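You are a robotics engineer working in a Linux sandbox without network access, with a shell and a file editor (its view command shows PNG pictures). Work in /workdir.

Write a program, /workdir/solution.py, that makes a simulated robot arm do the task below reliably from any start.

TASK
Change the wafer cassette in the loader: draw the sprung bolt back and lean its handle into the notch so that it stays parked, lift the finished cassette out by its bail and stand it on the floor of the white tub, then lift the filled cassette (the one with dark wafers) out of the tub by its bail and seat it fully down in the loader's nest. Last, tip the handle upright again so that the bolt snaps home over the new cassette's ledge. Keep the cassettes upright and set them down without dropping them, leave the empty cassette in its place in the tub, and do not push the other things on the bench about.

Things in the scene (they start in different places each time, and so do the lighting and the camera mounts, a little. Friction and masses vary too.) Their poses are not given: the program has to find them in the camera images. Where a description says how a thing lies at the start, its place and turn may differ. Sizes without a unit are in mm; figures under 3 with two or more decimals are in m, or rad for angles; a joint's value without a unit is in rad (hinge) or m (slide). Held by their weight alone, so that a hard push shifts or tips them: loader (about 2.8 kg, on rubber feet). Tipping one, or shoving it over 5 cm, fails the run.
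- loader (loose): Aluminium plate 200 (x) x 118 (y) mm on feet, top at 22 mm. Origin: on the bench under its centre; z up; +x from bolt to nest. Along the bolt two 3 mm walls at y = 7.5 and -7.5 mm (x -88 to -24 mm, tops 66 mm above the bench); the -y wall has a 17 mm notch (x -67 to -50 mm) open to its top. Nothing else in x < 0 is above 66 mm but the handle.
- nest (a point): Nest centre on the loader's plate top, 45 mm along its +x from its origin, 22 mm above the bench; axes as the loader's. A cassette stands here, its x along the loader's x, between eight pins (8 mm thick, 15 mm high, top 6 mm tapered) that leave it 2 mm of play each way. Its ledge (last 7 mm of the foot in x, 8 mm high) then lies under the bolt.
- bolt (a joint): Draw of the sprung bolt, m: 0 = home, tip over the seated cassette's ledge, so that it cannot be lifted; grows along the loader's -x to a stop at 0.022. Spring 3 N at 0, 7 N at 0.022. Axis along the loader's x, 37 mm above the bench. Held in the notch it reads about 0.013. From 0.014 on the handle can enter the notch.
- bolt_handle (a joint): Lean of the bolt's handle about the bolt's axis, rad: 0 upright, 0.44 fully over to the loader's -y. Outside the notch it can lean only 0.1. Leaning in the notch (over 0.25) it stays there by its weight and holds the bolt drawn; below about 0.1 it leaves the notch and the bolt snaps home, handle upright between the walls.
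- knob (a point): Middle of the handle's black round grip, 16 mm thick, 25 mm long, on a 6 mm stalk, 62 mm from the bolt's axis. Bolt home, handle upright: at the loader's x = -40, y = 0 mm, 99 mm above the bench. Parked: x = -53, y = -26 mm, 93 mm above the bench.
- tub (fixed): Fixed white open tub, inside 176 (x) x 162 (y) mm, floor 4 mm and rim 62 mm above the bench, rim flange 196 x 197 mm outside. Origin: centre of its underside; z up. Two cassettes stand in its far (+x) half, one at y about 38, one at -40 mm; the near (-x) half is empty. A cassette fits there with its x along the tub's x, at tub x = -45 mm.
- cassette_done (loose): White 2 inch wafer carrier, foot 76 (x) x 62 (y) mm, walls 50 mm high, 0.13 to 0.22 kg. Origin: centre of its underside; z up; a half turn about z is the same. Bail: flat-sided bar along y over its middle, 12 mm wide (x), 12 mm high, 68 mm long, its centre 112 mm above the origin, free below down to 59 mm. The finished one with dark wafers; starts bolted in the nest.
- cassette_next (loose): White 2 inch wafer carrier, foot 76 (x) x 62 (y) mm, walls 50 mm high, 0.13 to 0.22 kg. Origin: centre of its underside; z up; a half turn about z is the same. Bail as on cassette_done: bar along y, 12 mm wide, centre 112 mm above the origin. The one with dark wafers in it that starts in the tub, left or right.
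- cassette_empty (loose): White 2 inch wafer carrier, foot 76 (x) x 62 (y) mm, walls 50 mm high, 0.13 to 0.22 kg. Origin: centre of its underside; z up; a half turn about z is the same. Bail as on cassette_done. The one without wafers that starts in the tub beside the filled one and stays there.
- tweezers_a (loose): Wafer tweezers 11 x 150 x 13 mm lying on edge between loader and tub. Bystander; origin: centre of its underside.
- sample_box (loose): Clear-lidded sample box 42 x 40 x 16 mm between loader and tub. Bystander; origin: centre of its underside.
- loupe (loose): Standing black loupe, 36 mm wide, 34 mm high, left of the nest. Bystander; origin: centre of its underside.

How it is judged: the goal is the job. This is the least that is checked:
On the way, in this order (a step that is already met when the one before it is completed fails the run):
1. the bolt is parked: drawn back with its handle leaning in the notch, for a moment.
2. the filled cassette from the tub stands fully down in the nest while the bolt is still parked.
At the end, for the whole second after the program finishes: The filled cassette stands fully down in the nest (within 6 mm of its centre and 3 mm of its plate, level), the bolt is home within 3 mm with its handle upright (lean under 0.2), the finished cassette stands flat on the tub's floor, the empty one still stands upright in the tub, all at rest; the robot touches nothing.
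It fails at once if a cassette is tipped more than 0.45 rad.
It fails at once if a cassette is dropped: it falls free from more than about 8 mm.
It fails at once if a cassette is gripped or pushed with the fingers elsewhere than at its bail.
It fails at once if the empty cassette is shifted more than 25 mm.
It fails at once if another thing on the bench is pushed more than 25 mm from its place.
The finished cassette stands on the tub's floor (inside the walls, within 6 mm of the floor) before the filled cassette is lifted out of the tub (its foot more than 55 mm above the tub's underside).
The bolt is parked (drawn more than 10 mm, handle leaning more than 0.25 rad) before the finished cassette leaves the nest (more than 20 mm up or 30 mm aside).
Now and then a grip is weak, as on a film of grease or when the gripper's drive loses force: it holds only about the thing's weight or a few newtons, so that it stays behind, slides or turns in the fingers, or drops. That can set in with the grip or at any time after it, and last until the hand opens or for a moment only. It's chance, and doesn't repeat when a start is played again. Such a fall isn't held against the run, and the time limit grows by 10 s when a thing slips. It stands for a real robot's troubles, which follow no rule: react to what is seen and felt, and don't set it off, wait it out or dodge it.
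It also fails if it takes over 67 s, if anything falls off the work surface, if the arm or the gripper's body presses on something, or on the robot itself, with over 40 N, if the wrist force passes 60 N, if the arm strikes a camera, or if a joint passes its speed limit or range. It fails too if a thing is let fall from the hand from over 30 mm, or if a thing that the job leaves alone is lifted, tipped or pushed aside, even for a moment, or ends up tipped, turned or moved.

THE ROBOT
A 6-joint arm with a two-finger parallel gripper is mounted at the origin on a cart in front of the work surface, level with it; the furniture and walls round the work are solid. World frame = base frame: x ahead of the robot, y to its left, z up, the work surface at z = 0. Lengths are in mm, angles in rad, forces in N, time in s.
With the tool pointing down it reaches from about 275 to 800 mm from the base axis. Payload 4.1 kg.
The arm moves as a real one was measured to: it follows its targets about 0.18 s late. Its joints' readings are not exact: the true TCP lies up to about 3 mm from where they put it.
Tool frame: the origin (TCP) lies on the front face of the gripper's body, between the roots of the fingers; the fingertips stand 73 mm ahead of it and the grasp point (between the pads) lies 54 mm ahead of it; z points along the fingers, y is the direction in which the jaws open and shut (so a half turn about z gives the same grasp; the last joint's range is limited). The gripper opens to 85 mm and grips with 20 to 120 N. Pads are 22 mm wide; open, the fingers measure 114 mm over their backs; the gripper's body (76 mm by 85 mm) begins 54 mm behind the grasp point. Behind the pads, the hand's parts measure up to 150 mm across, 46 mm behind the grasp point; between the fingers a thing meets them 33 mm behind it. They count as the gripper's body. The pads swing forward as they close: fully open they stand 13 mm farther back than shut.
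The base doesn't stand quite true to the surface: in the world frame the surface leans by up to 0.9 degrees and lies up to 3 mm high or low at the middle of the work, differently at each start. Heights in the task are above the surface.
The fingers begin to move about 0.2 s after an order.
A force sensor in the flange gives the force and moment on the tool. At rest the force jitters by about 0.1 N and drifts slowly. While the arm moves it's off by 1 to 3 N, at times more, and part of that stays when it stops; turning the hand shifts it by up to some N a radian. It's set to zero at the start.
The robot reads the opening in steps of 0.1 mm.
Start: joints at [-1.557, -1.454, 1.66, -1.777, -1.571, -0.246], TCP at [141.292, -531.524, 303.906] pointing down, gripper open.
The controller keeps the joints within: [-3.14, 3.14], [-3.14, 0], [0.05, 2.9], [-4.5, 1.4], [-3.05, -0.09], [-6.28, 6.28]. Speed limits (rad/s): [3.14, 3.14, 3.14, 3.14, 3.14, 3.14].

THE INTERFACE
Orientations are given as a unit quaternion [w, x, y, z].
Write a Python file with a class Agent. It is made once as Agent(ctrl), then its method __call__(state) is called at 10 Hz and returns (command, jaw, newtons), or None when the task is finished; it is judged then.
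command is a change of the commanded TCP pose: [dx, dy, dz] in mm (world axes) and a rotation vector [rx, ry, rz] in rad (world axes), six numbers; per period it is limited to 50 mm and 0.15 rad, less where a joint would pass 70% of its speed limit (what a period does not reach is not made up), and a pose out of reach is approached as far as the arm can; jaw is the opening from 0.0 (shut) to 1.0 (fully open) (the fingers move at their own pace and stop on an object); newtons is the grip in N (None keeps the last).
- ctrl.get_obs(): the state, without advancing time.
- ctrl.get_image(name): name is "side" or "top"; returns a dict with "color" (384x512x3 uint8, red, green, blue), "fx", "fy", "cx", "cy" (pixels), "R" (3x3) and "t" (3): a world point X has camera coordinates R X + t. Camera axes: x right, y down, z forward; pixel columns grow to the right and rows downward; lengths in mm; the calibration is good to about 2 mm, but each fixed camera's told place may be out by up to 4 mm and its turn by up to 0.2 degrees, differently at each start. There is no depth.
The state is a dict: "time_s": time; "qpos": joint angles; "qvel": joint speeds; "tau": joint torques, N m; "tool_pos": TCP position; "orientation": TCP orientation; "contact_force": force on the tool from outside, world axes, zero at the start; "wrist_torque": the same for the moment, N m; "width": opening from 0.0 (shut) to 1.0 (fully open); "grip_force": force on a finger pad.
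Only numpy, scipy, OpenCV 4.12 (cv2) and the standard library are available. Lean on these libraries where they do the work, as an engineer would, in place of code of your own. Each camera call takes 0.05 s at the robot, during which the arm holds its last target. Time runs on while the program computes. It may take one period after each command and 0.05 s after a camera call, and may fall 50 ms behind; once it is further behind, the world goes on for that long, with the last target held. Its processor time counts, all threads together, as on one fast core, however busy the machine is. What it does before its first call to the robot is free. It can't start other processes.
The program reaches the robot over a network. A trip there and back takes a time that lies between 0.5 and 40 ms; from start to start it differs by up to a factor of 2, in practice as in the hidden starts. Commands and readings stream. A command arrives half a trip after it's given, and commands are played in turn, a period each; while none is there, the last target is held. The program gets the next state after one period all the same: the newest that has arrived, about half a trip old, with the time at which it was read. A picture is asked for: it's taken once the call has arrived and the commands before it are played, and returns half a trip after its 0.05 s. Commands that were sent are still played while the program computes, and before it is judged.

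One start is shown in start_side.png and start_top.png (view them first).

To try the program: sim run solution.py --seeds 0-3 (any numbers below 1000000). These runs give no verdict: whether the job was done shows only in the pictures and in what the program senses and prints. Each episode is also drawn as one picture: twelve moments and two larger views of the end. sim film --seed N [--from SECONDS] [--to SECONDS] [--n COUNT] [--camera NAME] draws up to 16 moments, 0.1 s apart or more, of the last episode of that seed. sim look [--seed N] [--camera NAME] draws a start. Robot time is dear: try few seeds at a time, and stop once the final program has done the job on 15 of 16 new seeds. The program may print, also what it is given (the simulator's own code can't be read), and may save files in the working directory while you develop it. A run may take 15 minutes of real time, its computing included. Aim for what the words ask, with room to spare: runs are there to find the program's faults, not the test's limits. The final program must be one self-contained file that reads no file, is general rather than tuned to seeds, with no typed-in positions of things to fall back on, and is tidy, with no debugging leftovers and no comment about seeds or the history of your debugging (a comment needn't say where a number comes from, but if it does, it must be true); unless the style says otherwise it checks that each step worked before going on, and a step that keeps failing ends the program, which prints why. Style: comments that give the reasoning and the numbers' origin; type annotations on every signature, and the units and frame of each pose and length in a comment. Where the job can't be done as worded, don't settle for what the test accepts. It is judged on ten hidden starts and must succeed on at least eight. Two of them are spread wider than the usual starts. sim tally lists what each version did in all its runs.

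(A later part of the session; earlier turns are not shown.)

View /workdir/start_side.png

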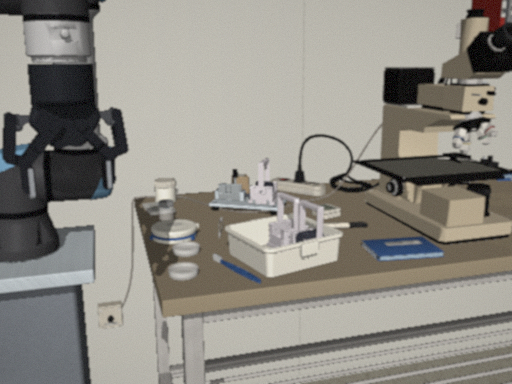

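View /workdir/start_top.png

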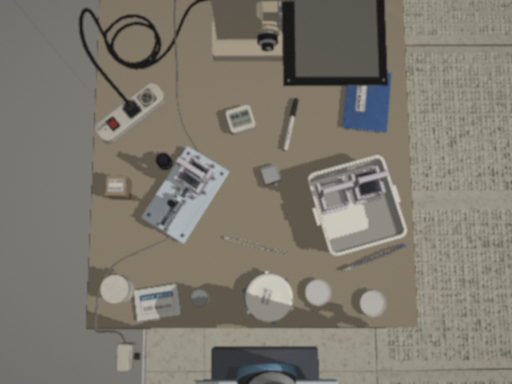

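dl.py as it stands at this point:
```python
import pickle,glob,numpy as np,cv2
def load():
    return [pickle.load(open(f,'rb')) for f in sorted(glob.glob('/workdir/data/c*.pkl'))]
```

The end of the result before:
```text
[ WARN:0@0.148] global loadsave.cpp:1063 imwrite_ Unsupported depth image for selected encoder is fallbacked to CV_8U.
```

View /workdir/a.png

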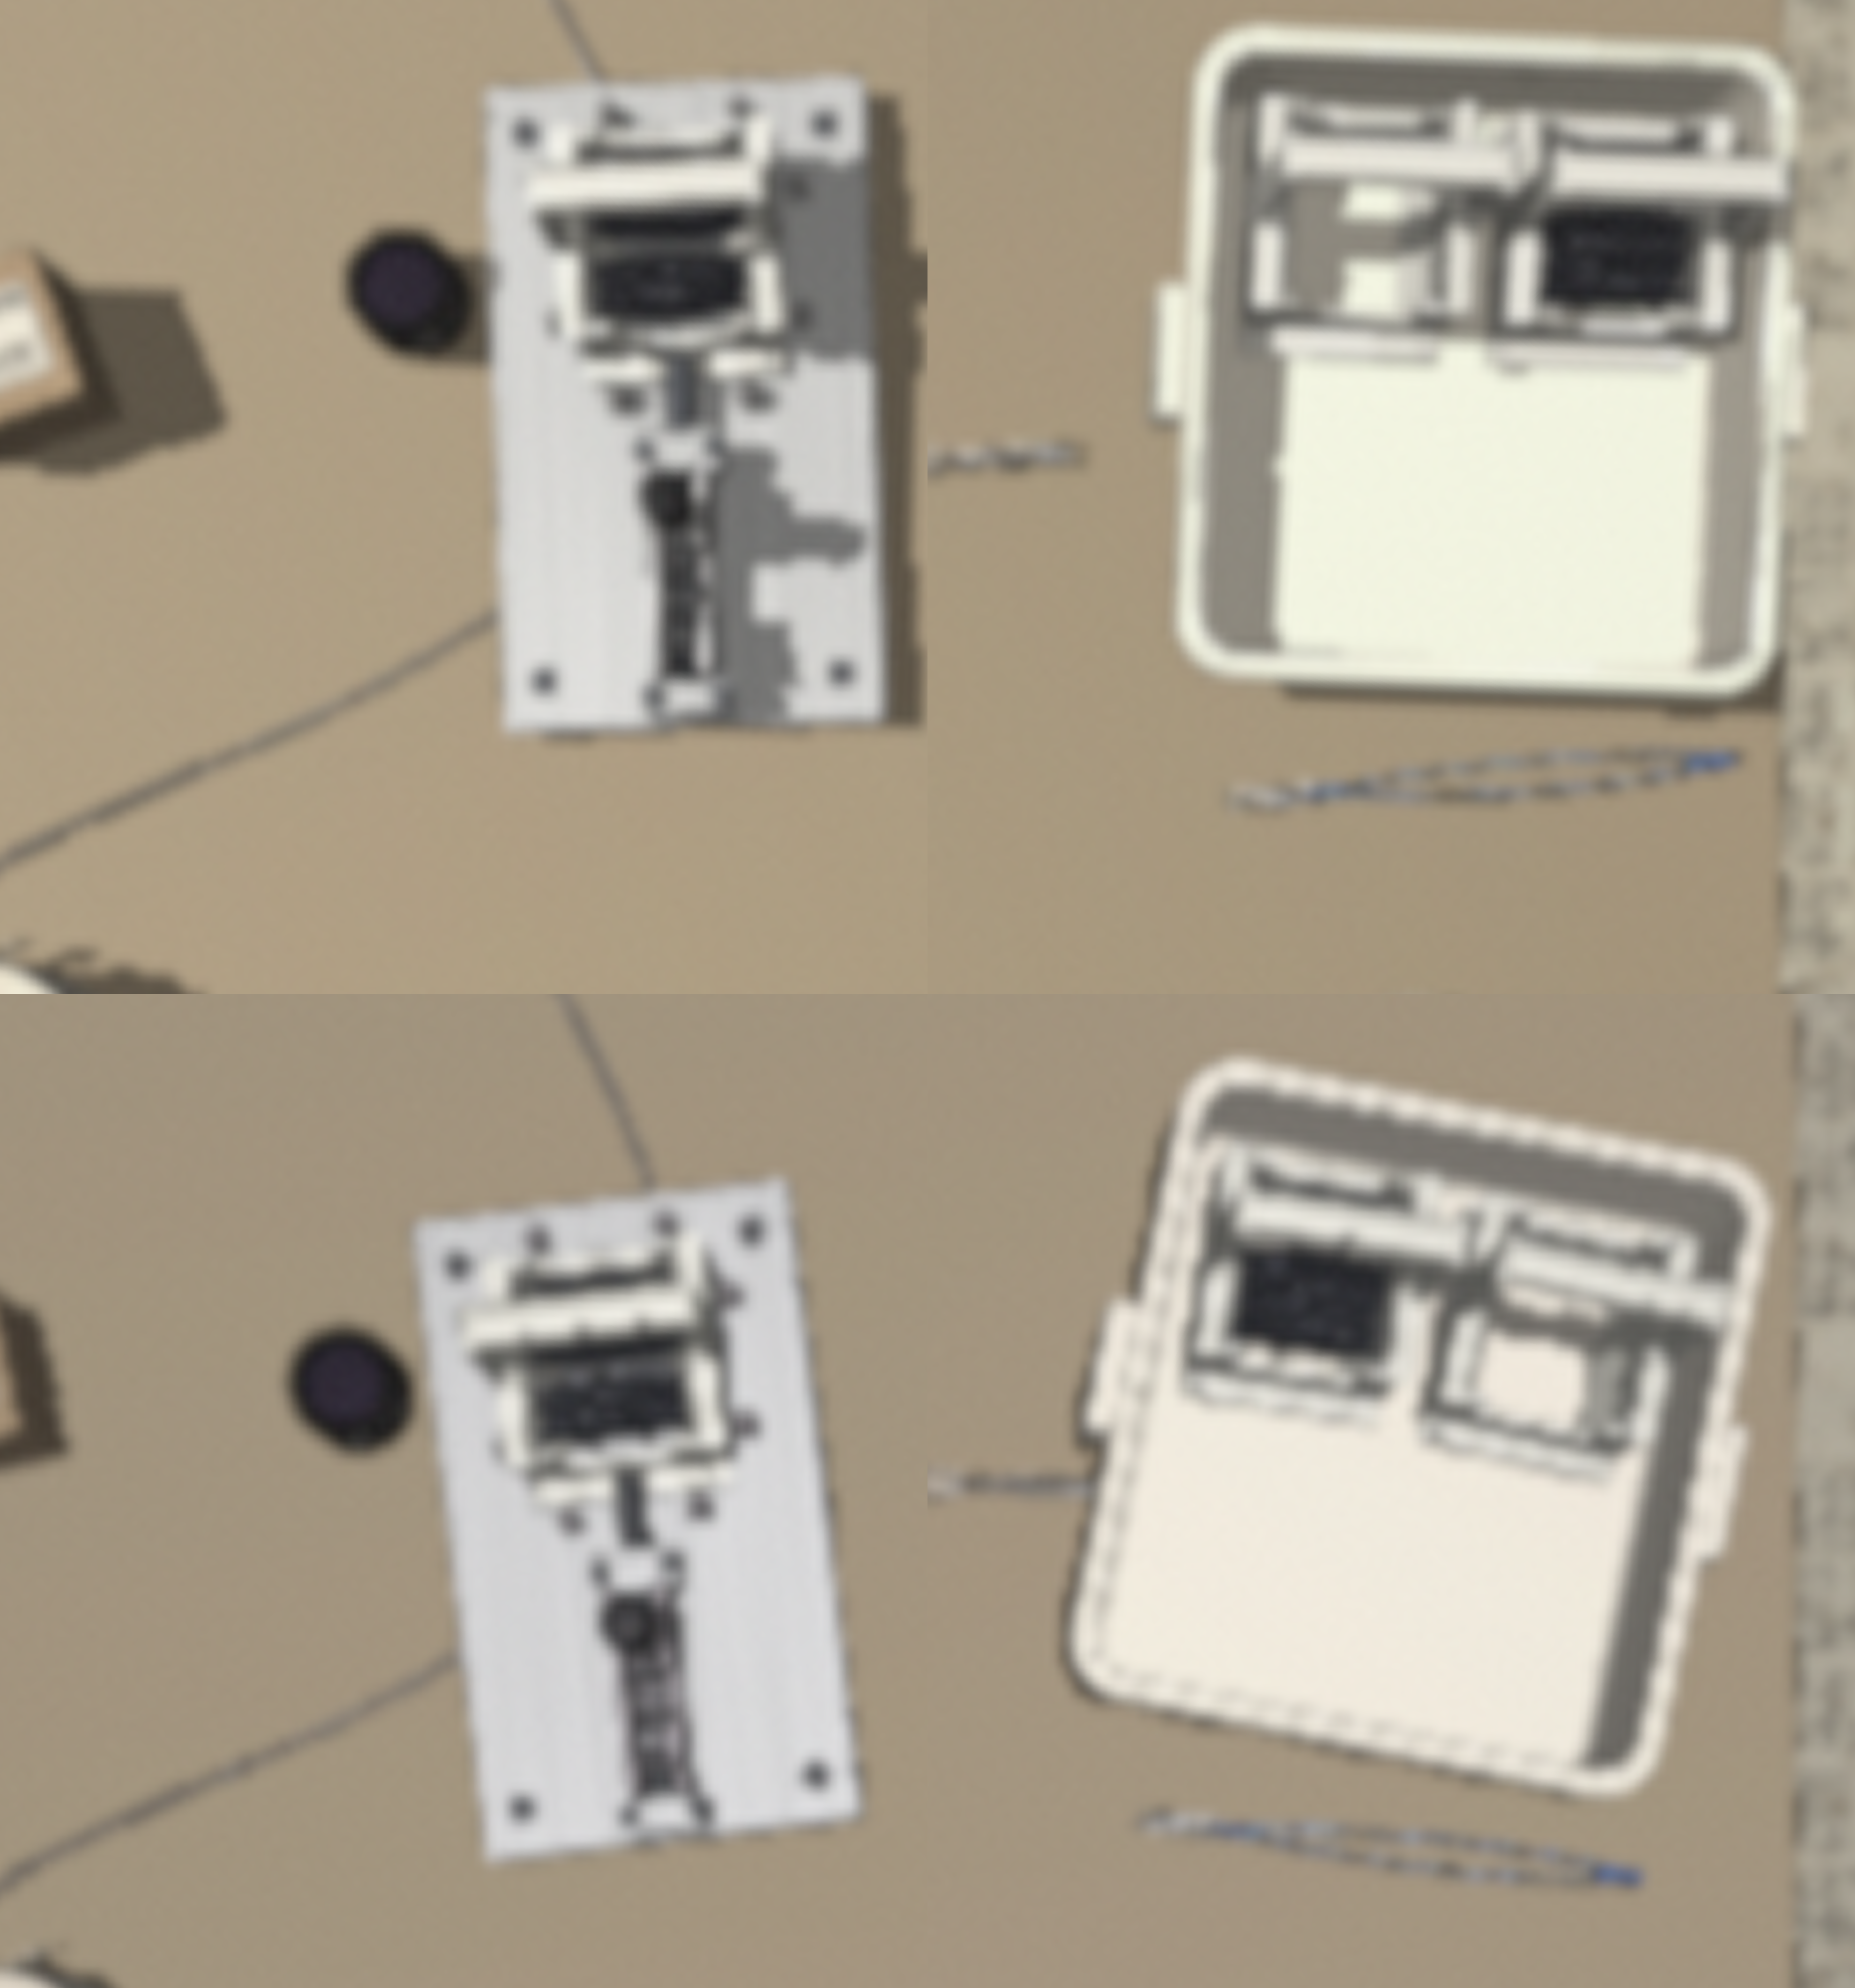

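```bash
cd /workdir; cat > vis.py <<'E'
from __future__ import annotations
import cv2, numpy as np
from scipy import ndimage, optimize
def rot2(a): return np.array([[np.cos(a),-np.sin(a),0],[np.sin(a),np.cos(a),0],[0,0,1.]])
class View:
    def __init__(s,shots):
        c=shots[0]
        s.rgb=np.mean([i['color'] for i in shots],0).astype(np.float32)
        K=np.array([[c['fx'],0,c['cx']],[0,c['fy'],c['cy']],[0,0,1]])
        R,t=np.array(c['R']),np.array(c['t'])
        s.P=K@np.column_stack([R,t]); s.eye=-R.T@t
        s.blue=np.ascontiguousarray(s.rgb[...,2])
    def project(s,X):
        h=X@s.P[:,:3].T+s.P[:,3]; return h[...,:2]/h[...,2:]
    def sample(s,X,img=None):
        uv=s.project(X); return ndimage.map_coordinates(s.blue if img is None else img,[uv[...,1],uv[...,0]],order=1,mode='nearest')
    def plan(s,img,origin,yaw,shape,step):
        A=np.eye(4)[:,[0,1,3]].copy(); A[:3,:2]=rot2(yaw)[:,:2]*step; A[:3,2]=origin
        return cv2.warpPerspective(img,s.P@A,shape,flags=cv2.INTER_LINEAR|cv2.WARP_INVERSE_MAP)
def place(pose,X): return np.asarray(X,float)@rot2(pose[2]).T+[pose[0],pose[1],0]
def find_rect(v,mask,size,z,step=4.):
    o=np.array([200.,-500,z]); m=v.plan(mask,o,0,(175,250),step)
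    n=int(np.hypot(*size)/2/step)+5
    m=cv2.copyMakeBorder(m,n,n,n,n,cv2.BORDER_CONSTANT,value=0)
    g=np.mgrid[-n:n+1,-n:n+1]*step; best=(-9,)
    for a in np.radians(np.arange(-90,90,4)):
        d=np.maximum(abs(g[1]*np.cos(a)+g[0]*np.sin(a))-size[0]/2,abs(g[0]*np.cos(a)-g[1]*np.sin(a))-size[1]/2)
        i=(d<0)&(d>-16);out=(d>0)&(d<16); c=d<0
        T=(.5*i/i.sum()+.5*c/c.sum()-out/out.sum()).astype(np.float32)
        _,sc,_,l=cv2.minMaxLoc(cv2.matchTemplate(m,T,cv2.TM_CCORR))
        if sc>best[0]: best=(sc,np.array([o[0]+l[0]*step,o[1]+l[1]*step,a]))
    return best
def fit_rect(v,pose,size,z,spans):
    P=[];N=[]
    for ax in(0,1):
        for sg in(-1,1):
            for u in spans[ax]:
                p=np.array([0,0,z*1.]);p[ax]=sg*size[ax]/2;p[1-ax]=u;n=np.zeros(3);n[ax]=sg;P.append(p);N.append(n)
    P=np.array(P);N=np.array(N)
    for reach in(9,4,3):
        off=np.arange(-reach,reach+.01,.25)
        X=P[:,None]+off[:,None]*N[:,None]
        g=v.sample(place(pose,X-1.5*N[:,None]))-v.sample(place(pose,X+1.5*N[:,None]))
        w=np.clip(g-.6*g.max(1,keepdims=True),0,None)+1e-9
        d=(w*off).sum(1)/w.sum(1)
        A=np.column_stack([N[:,:2],P[:,0]*N[:,1]-P[:,1]*N[:,0],abs(N[:,:2])])
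        r=optimize.least_squares(lambda q:A@q-d,np.zeros(5),jac=lambda q:A,loss='cauchy',f_scale=.8)
        q=r.x;pose=np.array([*place(pose,[q[0],q[1],0])[:2],pose[2]+q[2]])
    return pose,q[3:],np.mean(abs(r.fun)<1.5),np.median(g.max(1))
def pale(v):
    f=np.log((v.rgb[...,2]+8)/(v.rgb[...,0]+8))
    b=np.median(v.plan(f,[300,-300,0],0,(40,60),10))
    lum=np.median(v.plan(v.blue,[300,-300,0],0,(40,60),10))
    return np.clip((v.blue/lum-1)/.4,0,1).astype(np.float32)*.5+.5*np.clip((f-b)/.15,0,1).astype(np.float32)
def outlines(v):
    m=pale(v)
    s,tub=find_rect(v,m,(196,182),62)
    cv2.fillConvexPoly(m,np.int32(v.project(place(tub,[[a*100,b*100,62] for a,b in((1,1),(1,-1),(-1,-1),(-1,1))]))),0)
    s2,ld=find_rect(v,m,(200,118),22)
    T=fit_rect(v,tub,(196,182),62,[np.arange(-66,67,3),np.r_[-74:-25:3,26:75:3]])
    L=fit_rect(v,ld,(200,118),22,[np.arange(-54,55,3),np.arange(-94,95,3)])
    return s,T,s2,L
if __name__=='__main__':
    from dl import *; import time
    np.set_printoptions(precision=2,suppress=True,linewidth=200)
    for d in load():
        v=View(d['top']);t=time.time();r=outlines(v);print(*[np.round(np.hstack(x) if type(x)==tuple else x,2) for x in r],round(time.time()-t,2))
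E
python3 vis.py
```

```text
0.56 [ 571.36 -238.01   -0.04    0.26   -0.4     1.     40.3 ] 0.72 [564.72 127.45   0.03  -0.31   0.01   0.97  34.31] 0.07
0.6 [ 512.61 -224.66   -0.05    0.13    0.29    1.     41.82] 0.77 [504.87 217.56   0.63  -0.78  -0.67   0.98  25.79] 0.06
0.69 [ 570.02 -197.75    0.13    0.37    0.15    1.     40.82] 0.77 [554.66 145.68  -0.68   0.08   0.17   1.    42.05] 0.07
0.69 [ 549.4  -218.88   -0.2     0.11   -0.16    1.     40.73] 0.8 [526.79 142.16   0.12  -0.5   -0.76   0.98  36.96] 0.06
0.7 [ 551.64 -147.99   -0.16    0.     -0.13    1.     33.63] 0.79 [503.17 214.08  -0.62  -0.54  -0.52   0.96  33.49] 0.06
0.68 [ 536.59 -149.51    0.1    -0.4    -0.37    1.     31.45] 0.81 [537.69 204.64   0.61  -0.56  -0.7    0.98  33.94] 0.07
0.66 [ 559.59 -201.1    -0.1     0.28    0.18    1.     27.66] 0.78 [544.63 149.95  -0.17  -0.13  -0.35   0.98  27.72] 0.07
0.66 [ 512.05 -213.55    0.19    0.16    0.02    1.     32.53] 0.8 [552.08 193.24  -0.38  -0.2   -0.12   1.    32.7 ] 0.07
```

```bash
cd /workdir; cat > v1.py <<'E'
from vis import *; from dl import *
rows=[];rows2=[]
for d in load():
    v=View(d['top']);s=View(d['side']);_,T,_,L=outlines(v);T=T[0];L=L[0]
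    r=[]
    for P,c,z in((L,(45,0),72),(T,(42,38),54),(T,(42,-40),54)):
        im=v.plan(v.rgb,place(P,[c[0]-55,c[1]-55,z]),P[2],(220,220),.5).copy()
        im=im/np.percentile(im,97)*250
        for k in(-31,31):
            im[110+2*k,::6]=(255,0,0);im[::6,110+2*k]=(255,0,0)
        r.append(im[::-1])
    rows.append(np.vstack(r))
    u=s.project(place(L,[10,0,70])).astype(int)
    rows2.append(cv2.resize(s.rgb[u[1]-32:u[1]+32,u[0]-40:u[0]+40],None,fx=5.5,fy=5.5,interpolation=cv2.INTER_CUBIC))
cv2.imwrite('a.png',np.clip(np.vstack([np.hstack(rows),np.hstack(rows2[:4]),np.hstack(rows2[4:])]),0,255)[:,:,::-1].astype(np.uint8))
E
python3 v1.py
```

View /workdir/a.png

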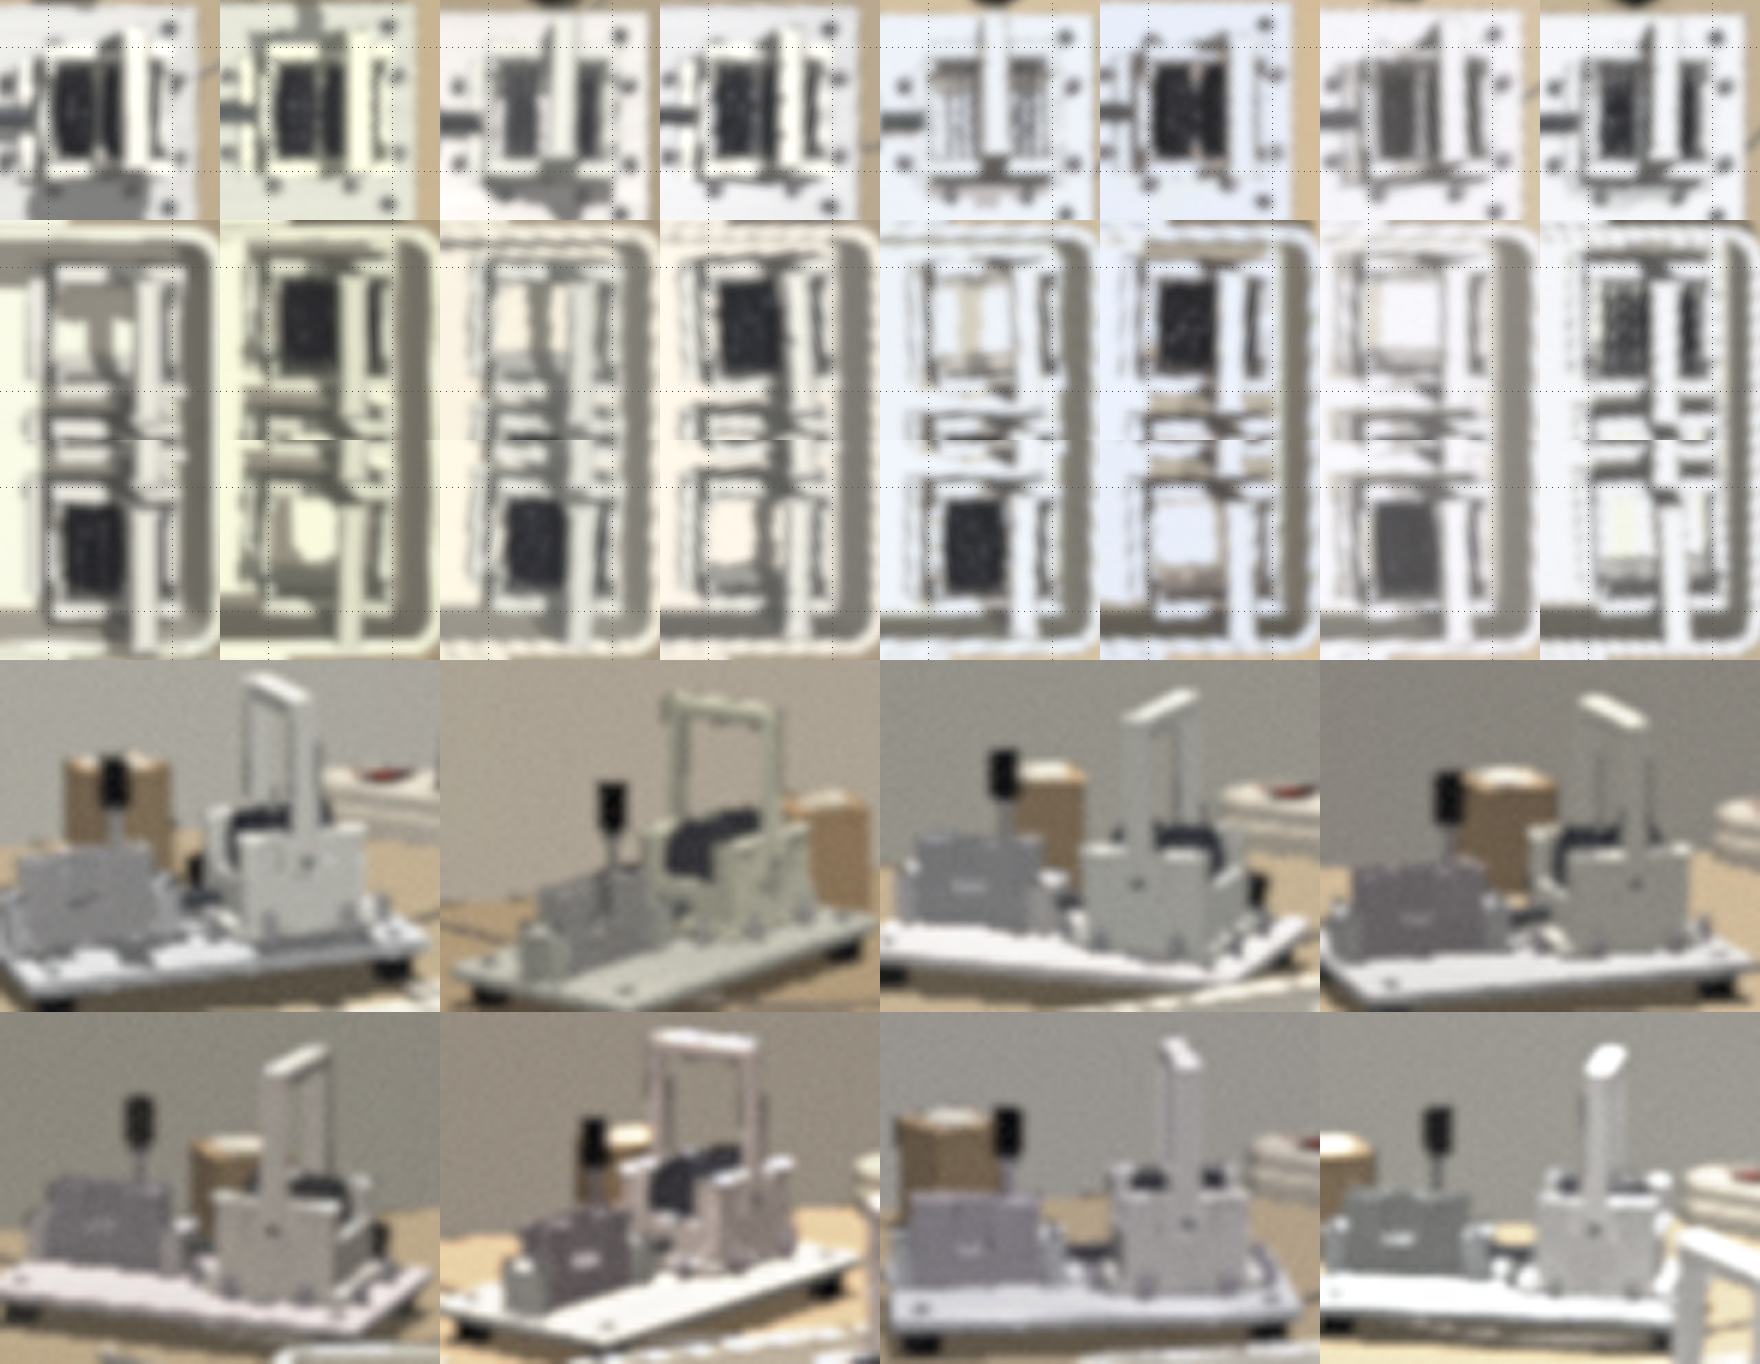

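```bash
cd /workdir; cat > cas.py <<'E'
from vis import *
G0=dict(wi=25,wo=31,wx=31,eh=28,ei=26,wr=25.4,wl=23,pi=28,px=6,blur=.9,bx=6,by=34)
CORN=np.array([[a,b,c] for c in(0,1) for a,b in((0,0),(1,0),(1,1),(0,1))])
def box(x,y,z): return np.array([[x[a],y[b],z[c]] for a,b,c in CORN],float)
def solids(g,eye):
    sx,sy=(1 if e>0 else -1 for e in eye[:2])
    a=np.linspace(0,2*np.pi,20,endpoint=False)
    waf=np.array([[x,g['wr']*np.cos(t),59-g['wr']+g['wr']*np.sin(t)] for x in(-g['wl'],g['wl']) for t in a])
    wall=lambda s:box((-g['wx'],g['wx']),(s*g['wi'],s*g['wo']),(0,50))
    end=lambda s:box((s*g['ei'],s*g['wx']),(-g['wi'],g['wi']),(8,g['eh']))
    post=lambda s:box((-g['px'],g['px']),(s*g['pi'],s*g['by']),(45,106))
    return [box((-38,38),(-31,31),(0,8)),wall(-sy),end(-sx),waf,end(sx),wall(sy),post(-sy),post(sy),box((-g['bx'],g['bx']),(-g['by'],g['by']),(106,118))]
SS=4
def render(v,pose,z,g,roi):
    u0,v0,w,h=roi
    eye=(v.eye-[pose[0],pose[1],z])@rot2(pose[2])
    im=np.zeros((h*SS,w*SS,3),np.uint8)
    for S in solids(g,eye):
        uv=((v.project(place(pose,S)+[0,0,z])-[u0,v0]+.5)*SS-.5)*16
        uv=np.round(uv).astype(np.int32)
        cv2.fillConvexPoly(im,cv2.convexHull(uv),(0,255,0) if len(S)==8 else (0,0,255),cv2.LINE_AA,4)
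        if len(S)==8: cv2.fillConvexPoly(im,uv[4:],(255,0,0),cv2.LINE_AA,4)
    im=cv2.resize(im.astype(np.float32)/255,(w,h),interpolation=cv2.INTER_AREA)
    return cv2.GaussianBlur(im,(0,0),g['blur'])
def setup(v,pose,z,g):
    c=v.project(place(pose,[0,0,z+55])).astype(int); roi=(c[0]-30,c[1]-30,60,60)
    r=render(v,pose,z,g,roi); m=r.sum(2)>.25
    y=v.rgb[roi[1]:roi[1]+60,roi[0]:roi[0]+60].mean(2); y=y/np.percentile(y[m],90)
    return roi,m,y
def resid(v,pose,z,g,roi,m,y):
    r=render(v,pose,z,g,roi); A=np.column_stack([r[m],1-r[m].sum(1)])
    c=np.linalg.lstsq(A,y[m],rcond=None)[0]
    return A@c-y[m],c,r
def fit(v,pose,z,g):
    for it in range(2):
        roi,m,y=setup(v,pose,z,g)
        f=lambda p:resid(v,p,z,g,roi,m,y)[0]
        st=np.diag([.5,.5,.015])
        r=optimize.least_squares(f,pose,jac=lambda p:np.column_stack([(f(p+d)-f(p-d))/(2*d.sum()) for d in st]),loss='cauchy',f_scale=.1,x_scale=[1,1,.03],max_nfev=10)
        pose=r.x
    return pose,np.sqrt(np.mean(r.fun**2))
if __name__=='__main__':
    from dl import *; import time
    np.set_printoptions(precision=2,suppress=True,linewidth=200)
    items=[];g=dict(G0)
    for d in load():
        v=View(d['top']);_,T,_,L=outlines(v);T=T[0];L=L[0]
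        ys=[38,-40];k=np.argmin([v.sample(place(T,[[32,y,54],[28,y+8,54],[28,y-8,54]])).mean() for y in ys])
        items+=[[v,np.r_[place(L,[45,0,0])[:2],L[2]],22,L],[v,np.r_[place(T,[42,ys[k],0])[:2],T[2]],4,T]]
    for rnd in range(3):
        for it in items:
            t=time.time();it[1],e=fit(it[0],it[1],it[2],g);P=it[3]
            if rnd!=1:print(np.r_[(np.r_[it[1][:2]-P[:2],0]@rot2(P[2]))[:2],(it[1][2]-P[2])*57.3],round(e,3),round(time.time()-t,2))
        if rnd==2:break
        S=[setup(it[0],it[1],it[2],g) for it in items];ks=list(g)
        f=lambda x:np.concatenate([resid(it[0],it[1],it[2],dict(zip(ks,x)),*s)[0] for it,s in zip(items,S)])
        st=np.diag([.1 if k=='blur' else .5 for k in ks])
        r=optimize.least_squares(f,[g[k] for k in ks],jac=lambda p:np.column_stack([(f(p+d)-f(p-d))/(2*d.sum()) for d in st]),loss='cauchy',f_scale=.1,max_nfev=12)
        g=dict(zip(ks,r.x));print({k:round(x,1) for k,x in g.items()})
    o=[]
    for it in items:
        roi,m,y=setup(it[0],it[1],it[2],g);_,c,r=resid(it[0],it[1],it[2],g,roi,m,y)
        o.append(cv2.resize(np.vstack([y,r@c[:3]+(1-r.sum(2))*c[3]]),None,fx=3.7,fy=3.7,interpolation=cv2.INTER_CUBIC))
    cv2.imwrite('a.png',np.clip(np.vstack([np.hstack(o[:8]),np.hstack(o[8:16])])*230,0,255).astype(np.uint8))
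E
python3 cas.py
```

View /workdir/a.png

```text
[44.4  -1.    0.34] 0.119 0.04
[ 45.38 -40.83   1.19] 0.114 0.05
[45.76 -0.35  0.22] 0.099 0.04
[43.77 39.91 -0.01] 0.097 0.04
[45.68 -1.18 -2.49] 0.119 0.04
[ 46.53 -38.87  -1.95] 0.097 0.04
[43.93 -0.87 -1.02] 0.115 0.04
[43.2 39.7  4.5] 0.104 0.04
[46.24 -0.34  0.77] 0.095 0.04
[ 45.96 -39.62  -0.47] 0.092 0.05
[44.87 -0.76  0.16] 0.103 0.04
[41.65 39.25 -0.38] 0.087 0.05
[46.03 -0.47  1.48] 0.091 0.06
[ 41.68 -40.42   1.53] 0.069 0.04
[44.91 -1.24 -1.76] 0.099 0.05
[42.52 38.68  1.52] 0.102 0.05
{'wi': np.float64(25.2), 'wo': np.float64(32.5), 'wx': np.float64(30.8), 'eh': np.float64(38.8), 'ei': np.float64(27.9), 'wr': np.float64(24.8), 'wl': np.float64(21.6), 'pi': np.float64(27.9), 'px': np.float64(6.1), 'blur': np.float64(1.0), 'bx': np.float64(5.7), 'by': np.float64(33.8)}
{'wi': np.float64(25.6), 'wo': np.float64(32.7), 'wx': np.float64(30.6), 'eh': np.float64(40.1), 'ei': np.float64(27.9), 'wr': np.float64(23.2), 'wl': np.float64(21.9), 'pi': np.float64(27.8), 'px': np.float64(5.7), 'blur': np.float64(1.0), 'bx': np.float64(5.7), 'by': np.float64(34.1)}
[44.22 -0.51  0.67] 0.11 0.04
[ 45.07 -41.13   0.89] 0.104 0.05
[45.47 -0.61  0.3 ] 0.09 0.04
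[43.35 39.39 -0.71] 0.095 0.03
[45.29 -0.69 -1.6 ] 0.109 0.03
[ 46.17 -39.3   -1.9 ] 0.087 0.04
[43.54 -0.41 -0.46] 0.105 0.03
[42.96 38.83  3.65] 0.093 0.03
[45.95  0.26  1.27] 0.083 0.03
[ 45.7  -40.04  -0.9 ] 0.089 0.04
[44.38 -0.84  0.1 ] 0.099 0.04
[41.44 39.03 -0.56] 0.071 0.03
[45.57 -0.07  1.81] 0.09 0.03
[ 41.29 -40.98   1.14] 0.072 0.04
[44.56 -0.61 -1.15] 0.086 0.04
[42.01 38.11  0.37] 0.082 0.05
```

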